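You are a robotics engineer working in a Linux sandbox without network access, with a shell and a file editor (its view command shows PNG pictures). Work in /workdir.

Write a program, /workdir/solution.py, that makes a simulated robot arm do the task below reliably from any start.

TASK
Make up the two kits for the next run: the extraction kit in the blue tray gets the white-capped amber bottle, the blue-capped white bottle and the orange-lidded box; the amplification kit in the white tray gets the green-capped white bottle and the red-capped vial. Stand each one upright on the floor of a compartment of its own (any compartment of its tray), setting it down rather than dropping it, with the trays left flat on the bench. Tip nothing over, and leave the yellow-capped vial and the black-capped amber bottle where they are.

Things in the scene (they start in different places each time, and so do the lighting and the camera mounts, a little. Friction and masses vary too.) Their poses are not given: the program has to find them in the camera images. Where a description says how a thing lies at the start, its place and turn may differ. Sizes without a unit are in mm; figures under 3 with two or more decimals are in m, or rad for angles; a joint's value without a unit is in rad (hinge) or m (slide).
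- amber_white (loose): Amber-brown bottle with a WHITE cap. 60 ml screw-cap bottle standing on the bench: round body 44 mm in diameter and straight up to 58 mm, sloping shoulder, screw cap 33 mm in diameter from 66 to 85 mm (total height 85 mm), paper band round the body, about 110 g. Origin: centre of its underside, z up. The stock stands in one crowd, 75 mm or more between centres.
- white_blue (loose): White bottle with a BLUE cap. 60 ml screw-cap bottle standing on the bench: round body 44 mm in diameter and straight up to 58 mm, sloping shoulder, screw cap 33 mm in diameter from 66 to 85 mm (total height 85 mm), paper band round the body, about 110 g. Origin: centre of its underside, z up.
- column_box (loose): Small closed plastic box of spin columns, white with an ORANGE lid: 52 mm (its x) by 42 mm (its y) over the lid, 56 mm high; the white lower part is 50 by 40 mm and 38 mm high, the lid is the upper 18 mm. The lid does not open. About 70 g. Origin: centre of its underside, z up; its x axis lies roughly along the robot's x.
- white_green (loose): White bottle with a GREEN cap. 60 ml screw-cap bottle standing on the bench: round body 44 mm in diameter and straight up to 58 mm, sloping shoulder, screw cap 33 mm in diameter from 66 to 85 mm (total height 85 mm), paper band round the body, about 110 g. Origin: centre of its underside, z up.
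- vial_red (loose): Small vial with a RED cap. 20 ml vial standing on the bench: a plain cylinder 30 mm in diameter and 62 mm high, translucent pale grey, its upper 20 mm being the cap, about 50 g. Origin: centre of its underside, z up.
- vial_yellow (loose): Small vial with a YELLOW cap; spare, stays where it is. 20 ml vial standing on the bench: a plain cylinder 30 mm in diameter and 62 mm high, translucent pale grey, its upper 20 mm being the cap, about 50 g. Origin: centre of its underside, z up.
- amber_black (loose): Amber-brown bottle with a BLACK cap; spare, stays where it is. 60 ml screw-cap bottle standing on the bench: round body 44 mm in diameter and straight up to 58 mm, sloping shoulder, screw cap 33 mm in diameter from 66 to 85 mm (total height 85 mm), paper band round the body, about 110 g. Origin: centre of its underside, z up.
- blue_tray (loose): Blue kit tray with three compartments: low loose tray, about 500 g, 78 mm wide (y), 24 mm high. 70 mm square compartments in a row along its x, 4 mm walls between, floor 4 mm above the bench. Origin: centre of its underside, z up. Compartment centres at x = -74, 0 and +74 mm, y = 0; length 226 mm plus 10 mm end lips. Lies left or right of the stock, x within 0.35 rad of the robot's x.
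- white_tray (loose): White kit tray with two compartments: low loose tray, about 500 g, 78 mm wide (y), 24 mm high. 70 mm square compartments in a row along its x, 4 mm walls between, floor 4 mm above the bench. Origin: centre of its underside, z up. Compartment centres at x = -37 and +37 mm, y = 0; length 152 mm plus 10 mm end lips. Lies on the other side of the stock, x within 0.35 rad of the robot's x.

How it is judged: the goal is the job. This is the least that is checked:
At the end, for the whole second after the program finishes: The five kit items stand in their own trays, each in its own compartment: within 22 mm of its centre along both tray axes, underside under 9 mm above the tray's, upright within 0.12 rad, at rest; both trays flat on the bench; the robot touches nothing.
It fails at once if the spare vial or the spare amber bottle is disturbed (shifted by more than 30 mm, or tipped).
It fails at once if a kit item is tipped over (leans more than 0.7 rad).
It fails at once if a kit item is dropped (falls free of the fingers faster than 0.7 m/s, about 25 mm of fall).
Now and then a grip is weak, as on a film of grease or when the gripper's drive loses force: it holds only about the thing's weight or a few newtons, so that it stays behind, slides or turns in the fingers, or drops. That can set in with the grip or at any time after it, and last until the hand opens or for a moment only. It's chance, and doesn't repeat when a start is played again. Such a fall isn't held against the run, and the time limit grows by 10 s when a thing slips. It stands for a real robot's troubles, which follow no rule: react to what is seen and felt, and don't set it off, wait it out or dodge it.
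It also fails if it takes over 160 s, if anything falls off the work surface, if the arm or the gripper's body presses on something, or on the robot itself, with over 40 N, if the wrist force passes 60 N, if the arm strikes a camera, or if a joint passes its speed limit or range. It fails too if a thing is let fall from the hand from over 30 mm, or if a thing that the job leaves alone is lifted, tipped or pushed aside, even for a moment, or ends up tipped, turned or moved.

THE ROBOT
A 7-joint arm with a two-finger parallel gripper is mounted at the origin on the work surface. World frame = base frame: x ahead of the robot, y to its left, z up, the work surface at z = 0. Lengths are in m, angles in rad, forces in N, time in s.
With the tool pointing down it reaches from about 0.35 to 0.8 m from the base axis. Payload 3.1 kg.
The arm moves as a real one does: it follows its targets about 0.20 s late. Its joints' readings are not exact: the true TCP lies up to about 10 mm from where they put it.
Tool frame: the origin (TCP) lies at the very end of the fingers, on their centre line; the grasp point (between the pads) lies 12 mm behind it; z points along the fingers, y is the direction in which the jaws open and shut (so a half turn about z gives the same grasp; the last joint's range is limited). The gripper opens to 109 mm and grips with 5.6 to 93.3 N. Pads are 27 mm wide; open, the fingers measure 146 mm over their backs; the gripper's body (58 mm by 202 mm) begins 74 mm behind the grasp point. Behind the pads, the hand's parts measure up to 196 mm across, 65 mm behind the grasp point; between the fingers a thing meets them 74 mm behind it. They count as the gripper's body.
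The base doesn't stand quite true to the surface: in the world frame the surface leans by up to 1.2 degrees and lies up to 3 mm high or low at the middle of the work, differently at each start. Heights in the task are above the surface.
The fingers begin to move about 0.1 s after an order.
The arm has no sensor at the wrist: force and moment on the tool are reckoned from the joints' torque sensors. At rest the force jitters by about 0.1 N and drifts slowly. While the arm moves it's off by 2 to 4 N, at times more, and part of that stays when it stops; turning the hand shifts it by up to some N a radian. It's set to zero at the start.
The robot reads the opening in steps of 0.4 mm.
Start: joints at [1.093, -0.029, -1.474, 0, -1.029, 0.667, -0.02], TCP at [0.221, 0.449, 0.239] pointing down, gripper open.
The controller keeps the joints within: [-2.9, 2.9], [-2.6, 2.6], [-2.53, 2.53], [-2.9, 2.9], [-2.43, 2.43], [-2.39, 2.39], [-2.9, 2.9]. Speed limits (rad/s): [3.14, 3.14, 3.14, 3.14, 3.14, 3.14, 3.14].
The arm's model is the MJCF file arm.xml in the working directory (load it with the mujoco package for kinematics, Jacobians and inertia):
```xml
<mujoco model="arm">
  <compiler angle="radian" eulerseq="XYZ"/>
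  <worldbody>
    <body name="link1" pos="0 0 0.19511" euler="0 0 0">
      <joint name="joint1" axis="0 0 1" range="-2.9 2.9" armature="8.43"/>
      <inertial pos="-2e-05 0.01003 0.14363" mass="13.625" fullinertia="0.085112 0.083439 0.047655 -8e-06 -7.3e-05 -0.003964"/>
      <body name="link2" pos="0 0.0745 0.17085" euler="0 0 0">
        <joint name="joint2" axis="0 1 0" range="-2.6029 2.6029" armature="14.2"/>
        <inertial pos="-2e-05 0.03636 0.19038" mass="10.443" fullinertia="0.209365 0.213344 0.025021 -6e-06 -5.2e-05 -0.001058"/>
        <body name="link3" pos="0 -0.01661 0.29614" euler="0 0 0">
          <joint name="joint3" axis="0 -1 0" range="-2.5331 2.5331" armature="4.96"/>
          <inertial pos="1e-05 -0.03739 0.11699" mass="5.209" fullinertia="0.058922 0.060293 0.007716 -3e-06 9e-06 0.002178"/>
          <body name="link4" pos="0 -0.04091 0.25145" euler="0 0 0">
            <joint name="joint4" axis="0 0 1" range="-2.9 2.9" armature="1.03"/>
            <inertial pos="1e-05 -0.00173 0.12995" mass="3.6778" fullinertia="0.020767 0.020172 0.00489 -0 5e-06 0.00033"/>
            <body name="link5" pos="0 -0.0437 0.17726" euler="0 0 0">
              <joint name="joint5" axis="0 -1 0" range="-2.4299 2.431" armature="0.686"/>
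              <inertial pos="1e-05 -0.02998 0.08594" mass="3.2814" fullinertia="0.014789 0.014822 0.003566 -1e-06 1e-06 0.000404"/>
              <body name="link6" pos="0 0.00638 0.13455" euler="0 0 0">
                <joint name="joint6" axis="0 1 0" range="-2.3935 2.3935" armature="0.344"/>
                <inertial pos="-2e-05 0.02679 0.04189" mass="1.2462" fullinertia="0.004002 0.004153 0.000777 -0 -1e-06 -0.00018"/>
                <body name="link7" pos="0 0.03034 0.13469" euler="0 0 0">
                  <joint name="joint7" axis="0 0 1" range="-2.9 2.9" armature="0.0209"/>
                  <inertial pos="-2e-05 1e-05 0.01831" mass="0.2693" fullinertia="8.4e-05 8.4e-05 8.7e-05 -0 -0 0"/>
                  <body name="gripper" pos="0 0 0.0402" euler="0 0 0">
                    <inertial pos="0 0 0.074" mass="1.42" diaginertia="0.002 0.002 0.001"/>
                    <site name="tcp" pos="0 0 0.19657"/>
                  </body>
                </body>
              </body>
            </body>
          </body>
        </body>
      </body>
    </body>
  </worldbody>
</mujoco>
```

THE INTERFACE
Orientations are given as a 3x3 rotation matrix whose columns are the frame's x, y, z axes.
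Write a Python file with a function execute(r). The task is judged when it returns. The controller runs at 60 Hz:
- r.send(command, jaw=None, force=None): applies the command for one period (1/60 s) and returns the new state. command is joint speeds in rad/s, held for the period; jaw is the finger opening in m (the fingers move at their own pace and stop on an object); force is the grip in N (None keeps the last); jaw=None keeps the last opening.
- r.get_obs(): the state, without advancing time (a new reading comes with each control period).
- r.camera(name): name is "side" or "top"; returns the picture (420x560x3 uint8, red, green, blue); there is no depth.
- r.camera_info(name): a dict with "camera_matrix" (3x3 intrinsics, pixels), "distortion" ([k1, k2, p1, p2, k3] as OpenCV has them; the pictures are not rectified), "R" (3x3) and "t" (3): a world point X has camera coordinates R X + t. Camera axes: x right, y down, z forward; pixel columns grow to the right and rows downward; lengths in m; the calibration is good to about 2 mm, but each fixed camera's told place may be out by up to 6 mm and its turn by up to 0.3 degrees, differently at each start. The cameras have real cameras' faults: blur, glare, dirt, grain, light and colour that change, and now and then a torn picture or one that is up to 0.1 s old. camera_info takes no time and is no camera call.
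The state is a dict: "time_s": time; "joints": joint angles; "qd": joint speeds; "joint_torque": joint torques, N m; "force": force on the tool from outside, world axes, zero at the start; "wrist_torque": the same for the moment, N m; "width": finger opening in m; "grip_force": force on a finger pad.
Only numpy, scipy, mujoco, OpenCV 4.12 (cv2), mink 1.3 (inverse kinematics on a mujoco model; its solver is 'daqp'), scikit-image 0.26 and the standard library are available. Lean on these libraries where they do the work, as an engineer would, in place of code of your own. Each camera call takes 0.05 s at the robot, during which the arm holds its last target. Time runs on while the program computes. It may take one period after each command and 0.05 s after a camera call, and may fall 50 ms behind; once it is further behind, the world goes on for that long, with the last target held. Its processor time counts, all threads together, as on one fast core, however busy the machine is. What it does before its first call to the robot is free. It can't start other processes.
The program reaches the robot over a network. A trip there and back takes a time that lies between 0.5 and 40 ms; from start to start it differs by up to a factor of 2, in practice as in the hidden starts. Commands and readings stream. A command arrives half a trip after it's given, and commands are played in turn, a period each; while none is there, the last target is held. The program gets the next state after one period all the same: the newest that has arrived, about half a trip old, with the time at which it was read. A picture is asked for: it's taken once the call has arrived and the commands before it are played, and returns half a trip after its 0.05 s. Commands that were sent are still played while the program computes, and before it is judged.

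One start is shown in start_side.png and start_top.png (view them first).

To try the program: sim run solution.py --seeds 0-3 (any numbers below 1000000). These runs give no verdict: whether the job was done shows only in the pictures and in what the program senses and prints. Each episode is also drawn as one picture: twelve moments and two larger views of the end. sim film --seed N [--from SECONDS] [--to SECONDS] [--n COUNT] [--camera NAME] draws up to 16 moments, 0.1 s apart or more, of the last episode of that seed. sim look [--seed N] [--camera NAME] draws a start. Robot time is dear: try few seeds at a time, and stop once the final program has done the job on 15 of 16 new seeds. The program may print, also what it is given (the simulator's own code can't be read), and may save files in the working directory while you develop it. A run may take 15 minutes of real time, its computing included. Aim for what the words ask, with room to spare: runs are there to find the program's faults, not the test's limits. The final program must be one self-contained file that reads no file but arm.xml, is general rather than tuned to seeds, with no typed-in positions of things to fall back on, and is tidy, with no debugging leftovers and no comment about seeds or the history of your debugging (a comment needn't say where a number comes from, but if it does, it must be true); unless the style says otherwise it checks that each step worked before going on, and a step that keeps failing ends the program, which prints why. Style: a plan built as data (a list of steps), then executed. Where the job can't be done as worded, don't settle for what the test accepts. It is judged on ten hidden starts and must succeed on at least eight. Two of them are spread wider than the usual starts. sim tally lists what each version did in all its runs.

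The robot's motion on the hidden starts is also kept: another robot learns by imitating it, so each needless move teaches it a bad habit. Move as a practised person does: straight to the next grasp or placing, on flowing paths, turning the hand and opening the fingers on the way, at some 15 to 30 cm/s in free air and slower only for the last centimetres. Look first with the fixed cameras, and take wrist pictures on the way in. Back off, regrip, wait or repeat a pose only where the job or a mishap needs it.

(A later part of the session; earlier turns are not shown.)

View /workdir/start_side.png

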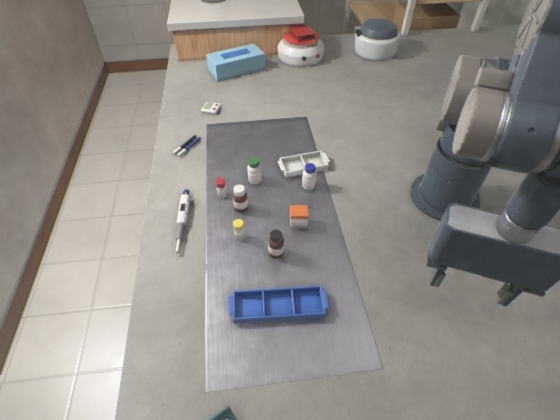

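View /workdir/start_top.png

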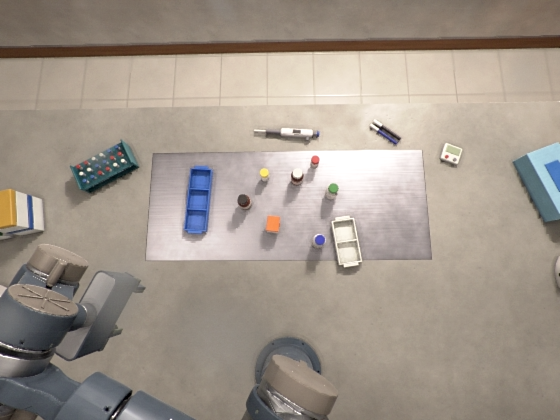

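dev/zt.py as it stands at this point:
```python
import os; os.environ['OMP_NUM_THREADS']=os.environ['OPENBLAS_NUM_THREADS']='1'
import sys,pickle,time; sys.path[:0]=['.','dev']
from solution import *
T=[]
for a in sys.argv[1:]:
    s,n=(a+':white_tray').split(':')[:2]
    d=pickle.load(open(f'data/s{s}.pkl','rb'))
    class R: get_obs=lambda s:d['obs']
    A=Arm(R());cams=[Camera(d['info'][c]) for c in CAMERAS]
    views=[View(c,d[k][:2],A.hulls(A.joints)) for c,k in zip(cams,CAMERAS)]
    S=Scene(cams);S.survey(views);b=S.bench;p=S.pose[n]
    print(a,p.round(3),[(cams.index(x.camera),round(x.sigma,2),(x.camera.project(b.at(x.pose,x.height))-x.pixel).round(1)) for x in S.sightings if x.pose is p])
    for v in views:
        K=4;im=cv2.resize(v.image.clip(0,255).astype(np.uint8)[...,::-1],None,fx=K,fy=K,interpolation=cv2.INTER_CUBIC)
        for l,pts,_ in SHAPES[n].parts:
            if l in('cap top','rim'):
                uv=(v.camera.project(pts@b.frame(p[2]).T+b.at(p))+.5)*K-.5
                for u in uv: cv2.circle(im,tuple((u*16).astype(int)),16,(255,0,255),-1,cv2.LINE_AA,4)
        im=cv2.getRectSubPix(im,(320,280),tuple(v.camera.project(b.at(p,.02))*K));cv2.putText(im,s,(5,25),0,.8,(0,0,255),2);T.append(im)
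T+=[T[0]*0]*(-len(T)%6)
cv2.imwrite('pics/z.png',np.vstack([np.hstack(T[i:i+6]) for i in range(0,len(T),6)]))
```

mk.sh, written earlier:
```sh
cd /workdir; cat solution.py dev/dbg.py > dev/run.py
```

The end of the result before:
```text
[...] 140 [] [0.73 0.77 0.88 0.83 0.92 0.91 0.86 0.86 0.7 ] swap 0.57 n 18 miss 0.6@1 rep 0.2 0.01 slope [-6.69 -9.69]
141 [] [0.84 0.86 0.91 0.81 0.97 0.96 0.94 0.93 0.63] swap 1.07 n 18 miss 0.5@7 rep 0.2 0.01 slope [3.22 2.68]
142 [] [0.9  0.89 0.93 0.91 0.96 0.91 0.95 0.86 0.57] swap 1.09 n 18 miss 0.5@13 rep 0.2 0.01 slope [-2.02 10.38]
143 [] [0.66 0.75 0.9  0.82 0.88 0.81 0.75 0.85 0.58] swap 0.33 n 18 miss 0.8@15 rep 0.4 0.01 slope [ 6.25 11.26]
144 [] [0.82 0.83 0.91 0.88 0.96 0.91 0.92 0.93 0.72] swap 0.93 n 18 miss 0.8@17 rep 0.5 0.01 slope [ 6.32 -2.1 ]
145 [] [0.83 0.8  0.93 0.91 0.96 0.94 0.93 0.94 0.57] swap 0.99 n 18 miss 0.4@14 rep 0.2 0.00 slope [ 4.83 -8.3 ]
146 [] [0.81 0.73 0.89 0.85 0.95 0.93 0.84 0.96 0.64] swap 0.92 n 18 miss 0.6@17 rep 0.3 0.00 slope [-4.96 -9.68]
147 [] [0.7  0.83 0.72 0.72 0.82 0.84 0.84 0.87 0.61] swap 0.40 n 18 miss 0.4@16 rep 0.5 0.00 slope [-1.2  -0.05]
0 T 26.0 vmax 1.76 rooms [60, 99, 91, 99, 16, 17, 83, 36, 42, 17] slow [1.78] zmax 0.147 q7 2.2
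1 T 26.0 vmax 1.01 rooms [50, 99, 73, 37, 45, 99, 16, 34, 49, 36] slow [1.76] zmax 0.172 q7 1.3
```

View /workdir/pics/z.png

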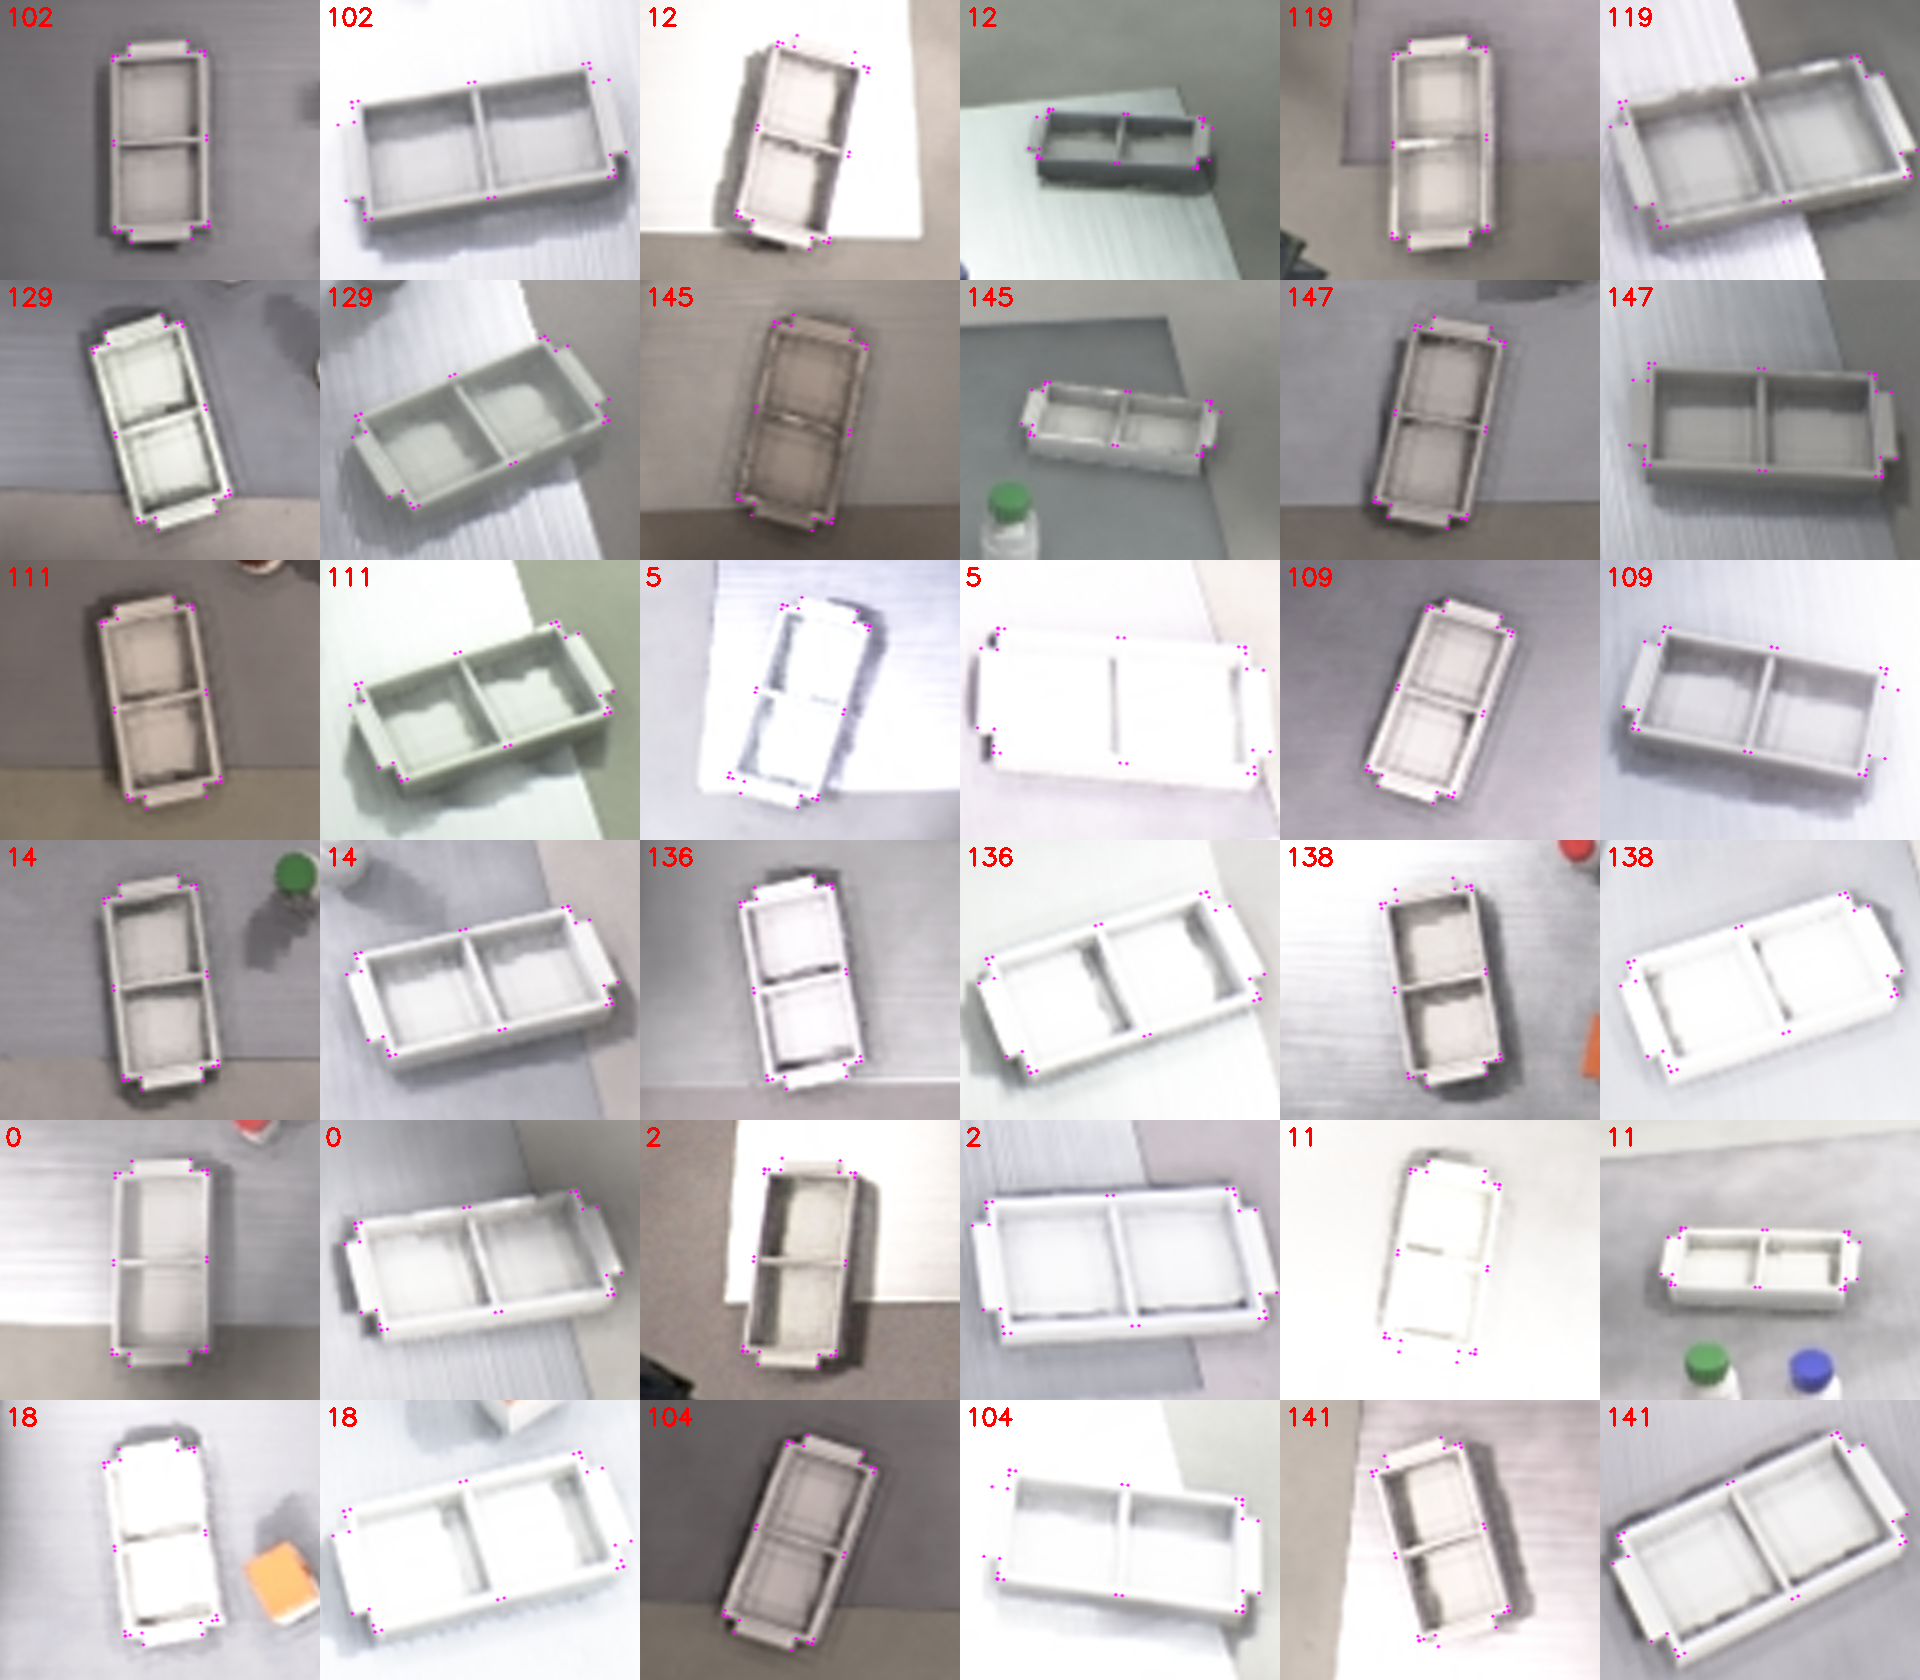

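```bash
cd /workdir; python dev/zt.py 110:blue_tray 112:blue_tray 113:blue_tray 122:blue_tray 23:blue_tray 14:blue_tray 23:amber_black 124:column_box 102:column_box; rm data/run_*; sh dev/mk.sh; sim run dev/run.py --seeds 200-207 | grep -v drawn
```

View /workdir/pics/z.png

```text
110:blue_tray [ 0.423 -0.371 -0.15 ] [(0, np.float64(0.71), array([-3. , -0.3])), (1, np.float64(0.26), array([ 0. , -0.4]))]
112:blue_tray [0.51  0.205 0.154] [(0, np.float64(0.32), array([-0.2, -0.8])), (1, np.float64(0.29), array([ 0.4, -0.2]))]
113:blue_tray [ 0.593 -0.235  0.35 ] [(0, np.float64(0.27), array([-0.1, -0.1])), (1, np.float64(0.57), array([ 0.6, -0.6]))]
122:blue_tray [ 0.417  0.294 -0.123] [(0, np.float64(0.32), array([ 0. , -0.8])), (1, np.float64(0.29), array([ 0.4, -0.1]))]
23:blue_tray [ 0.376 -0.319 -0.006] [(0, np.float64(0.33), array([ 0. , -0.9])), (1, np.float64(0.24), array([ 0.4, -0.1]))]
14:blue_tray [ 0.579 -0.346 -0.114] [(0, np.float64(0.26), array([-0.1, -0. ])), (1, np.float64(0.28), array([ 0. , -0.2]))]
23:amber_black [ 0.675 -0.131  0.   ] [(0, np.float64(0.5), array([ 0.9, -1.4])), (1, np.float64(0.27), array([0.3, 0.3]))]
124:column_box [ 0.543  0.097 -0.374] [(0, np.float64(0.23), array([ 0.1, -0.1])), (1, np.float64(0.58), array([1.1, 0.8]))]
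102:column_box [ 0.636  0.04  -0.034] [(0, np.float64(0.23), array([-0. ,  0.3])), (1, np.float64(0.34), array([-0.7, -0. ]))]
seed 200: ran (37.4 s, 1.3 s of it while the program computed)
  peaks (forces smoothed over 0.04 s; joint_speed as a share of its limit): {'wrist_N': 11.82, 'joint_speed': 0.29}
  printed:
    3.8 pick column_box [0.46  0.072] w=51.9 room=122 F=19.9 yaw=4.76 | 7.2 lower [ 0.503 -0.426] room=129 yaw=3.28 early -1.7
    9.8 pick white_green [ 0.403 -0.168] w=43.4 room=119 F=20.0 yaw=3.32 | 13.0 lower [0.574 0.353] room=186 yaw=3.32 early 1.6
    15.7 pick white_blue [0.658 0.105] w=43.1 room=18 F=20.0 yaw=3.23 | 19.2 lower [ 0.576 -0.416] room=37 yaw=3.23 early -0.4
    21.4 pick vial_red [ 0.559 -0.233] w=29.1 room=116 F=20.0 yaw=3.23 | 24.7 lower [0.648 0.358] room=37 yaw=3.23 early 2.5
    27.6 pick amber_white [0.657 0.001] w=43.8 room=15 F=20.0 yaw=3.23 | 30.7 lower [ 0.649 -0.405] room=37 yaw=3.23 early -0.9
      seen amber_white [0.59] [ -4. -10.   0.];  seen white_blue [0.54] [0. 0. 0.];inspect went wrong, white_blue: it is not seen standing in its compartment
      seen white_blue [0.56] [0. 0. 0.];  seen white_blue [0.7, 0.56] [-2. -6.  0.];  seen column_box [0.94, 0.88] [ 0. -6.  0.];  seen white_green [0.9, 0.82] [6. 0. 0.];  seen vial_yellow [0.96, 0.92] [2. 0. 0.];  seen vial_red [0.95, 0.9] [6. 0. 0.];  seen amber_white [0.68, 0.6] [4. 4. 0.];  seen amber_black [0.93, 0.82] [0. 0. 0.];  seen amber_white [0.74, 0.64] [0. 0. 0.];  seen white_blue [0.71, 0.58] [0. 0. 0.];  seen column_box [0.93, 0.88] [ 0. -2.  0.];  seen white_green [0.9, 0.79] [0. 2. 0.];  seen vial_red [0.94, 0.89] [2. 0. 0.];Both kits are made up.
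    dips [(3.5, 0.0)]
    id 31847 t 36.1
seed 201: ran (35.34 s, 1.43 s of it while the program computed)
  peaks (forces smoothed over 0.04 s; joint_speed as a share of its limit): {'wrist_N': 24.39, 'joint_speed': 0.38}
  printed:
    4.2 pick vial_red [0.626 0.092] w=29.4 room=24 F=20.0 yaw=4.28 | 4.3 lower [0.415 0.265] room=150 yaw=4.28 early None
    5.2 lower [0.626 0.092] room=24 yaw=4.28 early -6.7
    place went wrong, vial_red: the grip gave way
    6.2 pick vial_red [0.626 0.092] w=29.4 room=24 F=20.0 yaw=4.28 | 7.3 lower [0.415 0.265] room=150 yaw=4.28 early None
    8.7 lower [0.415 0.265] room=150 yaw=4.28 early 8.2
    11.5 pick amber_white [ 0.568 -0.032] w=43.8 room=15 F=20.0 yaw=4.80 | 14.6 lower [ 0.296 -0.318] room=216 yaw=4.45 early 0.9
    17.3 pick white_blue [ 0.44  -0.097] w=43.1 room=51 F=20.0 yaw=4.45 | 19.4 lower [ 0.37 -0.32] room=19 yaw=3.84 early 0.1
    22.1 pick column_box [ 0.57  -0.113] w=42.0 room=27 F=20.0 yaw=2.94 | 24.2 lower [ 0.444 -0.321] room=37 yaw=3.12 early 0.9
    26.6 pick white_green [ 0.617 -0.19 ] w=43.1 room=48 F=20.0 yaw=3.14 | 29.5 lower [0.341 0.263] room=44 yaw=3.14 early 5.7
      seen amber_white [0.79, 0.54] [-2.  2.  0.];  seen white_blue [0.75, 0.49] [-4.  0.  0.];  seen column_box [0.94, 0.87] [2. 4. 0.];  seen white_green [0.41] [0. 0. 0.];inspect went wrong, white_green: it is not seen standing in its compartment
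      seen white_green [0.39] [0. 0. 0.];  seen white_green [0.88, 0.4] [4. 4. 0.];  seen column_box [0.95, 0.88] [0. 0. 0.];  seen white_blue [0.75, 0.49] [0. 0. 0.];  seen vial_yellow [0.96, 0.87] [0. 0. 0.];  seen vial_red [0.95, 0.76] [2. 2. 0.];  seen amber_white [0.78, 0.53] [0. 0. 0.];  seen amber_black [0.86, 0.86] [0. 0. 0.];  seen amber_white [0.79, 0.54] [ 0. -2.  0.];  seen white_blue [0.76, 0.48] [ 0. -2.  0.];  seen column_box [0.95, 0.87] [ 0. -2.  0.];  seen white_green [0.9, 0.41] [0. 0. 0.];  seen vial_red [0.96, 0.78] [0. 2. 0.];Both kits are made up.
    dips [(3.8, 0.0), (4.3, 11.1), (7.3, 3.9)]
    id 46501 t 34.0
seed 202: ran (28.48 s, 0.94 s of it while the program computed)
  peaks (forces smoothed over 0.04 s; joint_speed as a share of its limit): {'wrist_N': 23.74, 'joint_speed': 0.29}
  printed:
    3.8 pick white_blue [0.509 0.17 ] w=43.1 room=83 F=20.0 yaw=4.28 | 5.6 lower [0.348 0.263] room=154 yaw=4.28 early 2.6
    8.4 pick white_green [ 0.456 -0.021] w=43.1 room=35 F=20.0 yaw=4.28 | 11.0 lower [ 0.509 -0.274] room=69 yaw=4.28 early -0.1
    14.0 pick column_box [0.657 0.091] w=42.0 room=56 F=19.9 yaw=3.59 | 16.2 lower [0.422 0.265] room=37 yaw=3.18 early 4.0
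    18.3 pick vial_red [0.43  0.063] w=29.4 room=131 F=20.0 yaw=3.14 | 20.8 lower [ 0.435 -0.277] room=37 yaw=3.14 early -0.1
    22.9 pick amber_white [ 0.495 -0.151] w=43.4 room=49 F=20.0 yaw=3.14 | 25.9 lower [0.274 0.26 ] room=37 yaw=3.14 early 3.6
      seen amber_white [0.66] [-2.  0.  0.];  seen white_blue [0.72] [ 0. -2.  0.];  seen column_box [0.9] [-2.  0.  0.];  seen white_green [0.88, 0.82] [ 0. -2.  0.];  seen vial_red [0.94, 0.91] [0. 0. 0.];Both kits are made up.
    dips [(3.4, 0.0)]
    id 97494 t 27.2
seed 203: ran (28.91 s, 0.7 s of it while the program computed)
  peaks (forces smoothed over 0.04 s; joint_speed as a share of its limit): {'wrist_N': 20.86, 'joint_speed': 0.33}
  printed:
    4.1 pick amber_white [ 0.54  -0.029] w=43.8 room=63 F=20.0 yaw=4.28 | 6.4 lower [ 0.357 -0.289] room=157 yaw=4.28 early 2.2
    8.9 pick white_blue [ 0.537 -0.172] w=43.4 room=26 F=20.0 yaw=4.28 | 10.7 lower [ 0.43  -0.295] room=16 yaw=3.84 early 2.1
    13.7 pick white_green [ 0.669 -0.081] w=43.4 room=17 F=20.0 yaw=3.05 | 16.3 lower [0.42  0.278] room=196 yaw=3.05 early 5.0
    18.7 pick vial_red [0.625 0.144] w=29.4 room=18 F=20.0 yaw=3.05 | 20.6 lower [0.491 0.302] room=31 yaw=3.05 early 3.2
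    23.1 pick column_box [0.674 0.072] w=42.0 room=137 F=20.0 yaw=2.88 | 26.3 lower [ 0.283 -0.283] room=37 yaw=3.06 early 4.6
      seen amber_white [0.78, 0.52] [-4.  0.  0.];  seen white_blue [0.7, 0.42] [-4.  0.  0.];  seen column_box [0.85] [-2.  0.  0.];  seen white_green [0.88, 0.81] [0. 4. 0.];  seen vial_red [0.94, 0.92] [2. 6. 0.];Both kits are made up.
    dips [(3.8, 0.0)]
    id 23407 t 27.6
seed 204: ran (31.48 s, 1.03 s of it while the program computed)
  peaks (forces smoothed over 0.04 s; joint_speed as a share of its limit): {'wrist_N': 16.17, 'joint_speed': 0.22}
  printed:
    4.4 pick white_blue [ 0.46 -0.04] w=43.1 room=42 F=20.0 yaw=4.28 | 6.7 lower [ 0.4   -0.349] room=188 yaw=4.28 early 1.0
    9.1 pick vial_red [ 0.502 -0.156] w=29.1 room=81 F=20.0 yaw=4.28 | 12.4 lower [0.474 0.37 ] room=153 yaw=4.28 early 0.3
    14.7 pick column_box [0.602 0.175] w=51.9 room=55 F=20.0 yaw=4.24 | 18.1 lower [ 0.47  -0.324] room=37 yaw=3.49 early 1.3
    21.0 pick amber_white [0.563 0.011] w=43.4 room=47 F=20.0 yaw=3.49 | 23.3 lower [ 0.54  -0.299] room=38 yaw=3.49 early 1.3
    25.8 pick white_green [ 0.629 -0.096] w=43.1 room=154 F=20.0 yaw=3.49 | 28.8 lower [0.545 0.391] room=44 yaw=3.49 early 0.6
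      seen amber_white [0.78] [ 4. -4.  0.];  seen white_blue [0.73] [ 4. -2.  0.];  seen column_box [0.93] [ 4. -4.  0.];  seen white_green [0.82] [ 4. -4.  0.];  seen vial_red [0.93] [6. 2. 0.];Both kits are made up.
    dips [(4.1, 0.0)]
    id 54774 t 30.2
seed 205: ran (27.5 s, 1.18 s of it while the program computed)
  peaks (forces smoothed over 0.04 s; joint_speed as a share of its limit): {'wrist_N': 22.49, 'joint_speed': 0.35}
  printed:
    4.1 pick white_blue [0.591 0.203] w=43.4 room=68 F=20.0 yaw=4.28 | 5.8 lower [0.467 0.3  ] room=113 yaw=4.28 early 2.3
    8.2 pick amber_white [0.5   0.129] w=43.4 room=63 F=20.0 yaw=4.28 | 10.0 lower [0.394 0.29 ] room=18 yaw=4.01 early 1.7
    13.4 pick white_green [ 0.578 -0.12 ] w=43.1 room=18 F=20.0 yaw=4.28 | 15.4 lower [ 0.486 -0.342] room=67 yaw=4.28 early 1.9
    17.7 pick vial_red [ 0.617 -0.189] w=29.4 room=88 F=20.0 yaw=4.28 | 19.5 lower [ 0.56  -0.343] room=15 yaw=3.93 early 1.6
    21.8 pick column_box [ 0.458 -0.217] w=42.0 room=53 F=20.0 yaw=3.20 | 24.9 lower [0.32 0.28] room=37 yaw=3.28 early 1.8
      seen amber_white [0.67] [ 2. -2.  0.];  seen white_blue [0.72] [ 2. -4.  0.];  seen column_box [0.87] [ 0.  -4.  -0.3];  seen white_green [0.83, 0.85] [ 2. -2.  0.];  seen vial_red [0.91, 0.93] [ 2. -2.  0.];Both kits are made up.
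    dips [(3.8, 0.0)]
    id 90690 t 26.2
seed 206: ran (31.86 s, 0.84 s of it while the program computed)
  peaks (forces smoothed over 0.04 s; joint_speed as a share of its limit): {'wrist_N': 19.46, 'joint_speed': 0.35}
  printed:
    3.9 pick column_box [0.542 0.087] w=42.0 room=16 F=20.0 yaw=3.83 | 6.7 lower [ 0.614 -0.169] room=107 yaw=4.55 early -2.6
    9.1 pick white_green [0.501 0.003] w=43.1 room=26 F=20.0 yaw=4.54 | 9.2 lower [0.321 0.356] room=189 yaw=4.54 early None
    10.2 lower [0.501 0.003] room=26 yaw=4.54 early -6.7
    place went wrong, white_green: the grip gave way
    11.0 pick white_green [0.501 0.003] w=43.1 room=26 F=20.0 yaw=4.54 | 13.7 lower [0.321 0.356] room=189 yaw=4.54 early 0.9
    16.4 pick amber_white [0.497 0.164] w=43.4 room=76 F=20.0 yaw=4.54 | 19.0 lower [ 0.541 -0.157] room=19 yaw=3.49 early -1.3
    21.3 pick vial_red [0.595 0.006] w=29.4 room=92 F=20.0 yaw=3.49 | 23.8 lower [0.393 0.339] room=25 yaw=3.49 early 2.8
    26.6 pick white_blue [0.66  0.147] w=43.4 room=80 F=20.0 yaw=3.49 | 29.1 lower [ 0.687 -0.182] room=19 yaw=3.49 early -1.7
      seen amber_white [0.66] [-2. -4.  0.];  seen white_blue [0.56] [-2. -8.  0.];  seen column_box [0.88] [-2. -2.  0.];  seen white_green [0.84, 0.69] [0. 0. 0.];  seen vial_red [0.93, 0.86] [2. 0. 0.];Both kits are made up.
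    dips [(3.6, 0.0), (9.3, 2.8)]
    id 59139 t 30.6
seed 207: ran (30.63 s, 1.04 s of it while the program computed)
  peaks (forces smoothed over 0.04 s; joint_speed as a share of its limit): {'wrist_N': 15.48, 'joint_speed': 0.31}
  printed:
    4.0 pick amber_white [0.446 0.095] w=43.4 room=35 F=20.0 yaw=4.28 | 6.2 lower [0.479 0.385] room=93 yaw=4.28 early -0.2
    8.3 pick vial_red [0.517 0.241] w=29.1 room=89 F=20.0 yaw=4.28 | 11.4 lower [ 0.56  -0.282] room=89 yaw=4.28 early 2.2
    13.3 pick column_box [ 0.628 -0.17 ] w=51.9 room=94 F=20.0 yaw=4.48 | 16.7 lower [0.408 0.364] room=37 yaw=3.43 early 1.3
    19.5 pick white_green [0.432 0.022] w=43.4 room=135 F=20.0 yaw=3.40 | 22.1 lower [ 0.633 -0.284] room=41 yaw=3.40 early 0.2
    24.9 pick white_blue [0.701 0.006] w=43.1 room=82 F=20.0 yaw=3.40 | 27.6 lower [0.55  0.406] room=37 yaw=3.40 early 1.3
      seen amber_white [0.62] [2. 0. 0.];  seen white_blue [0.75, 0.71] [4. 2. 0.];  seen column_box [0.94] [4. 2. 0.];  seen white_green [0.69, 0.8] [ 2. -6.  0.];  seen vial_red [0.93, 0.92] [ 4. -4.  0.];Both kits are made up.
    dips [(3.6, 0.0)]
    id 50989 t 29.3
8 run
```

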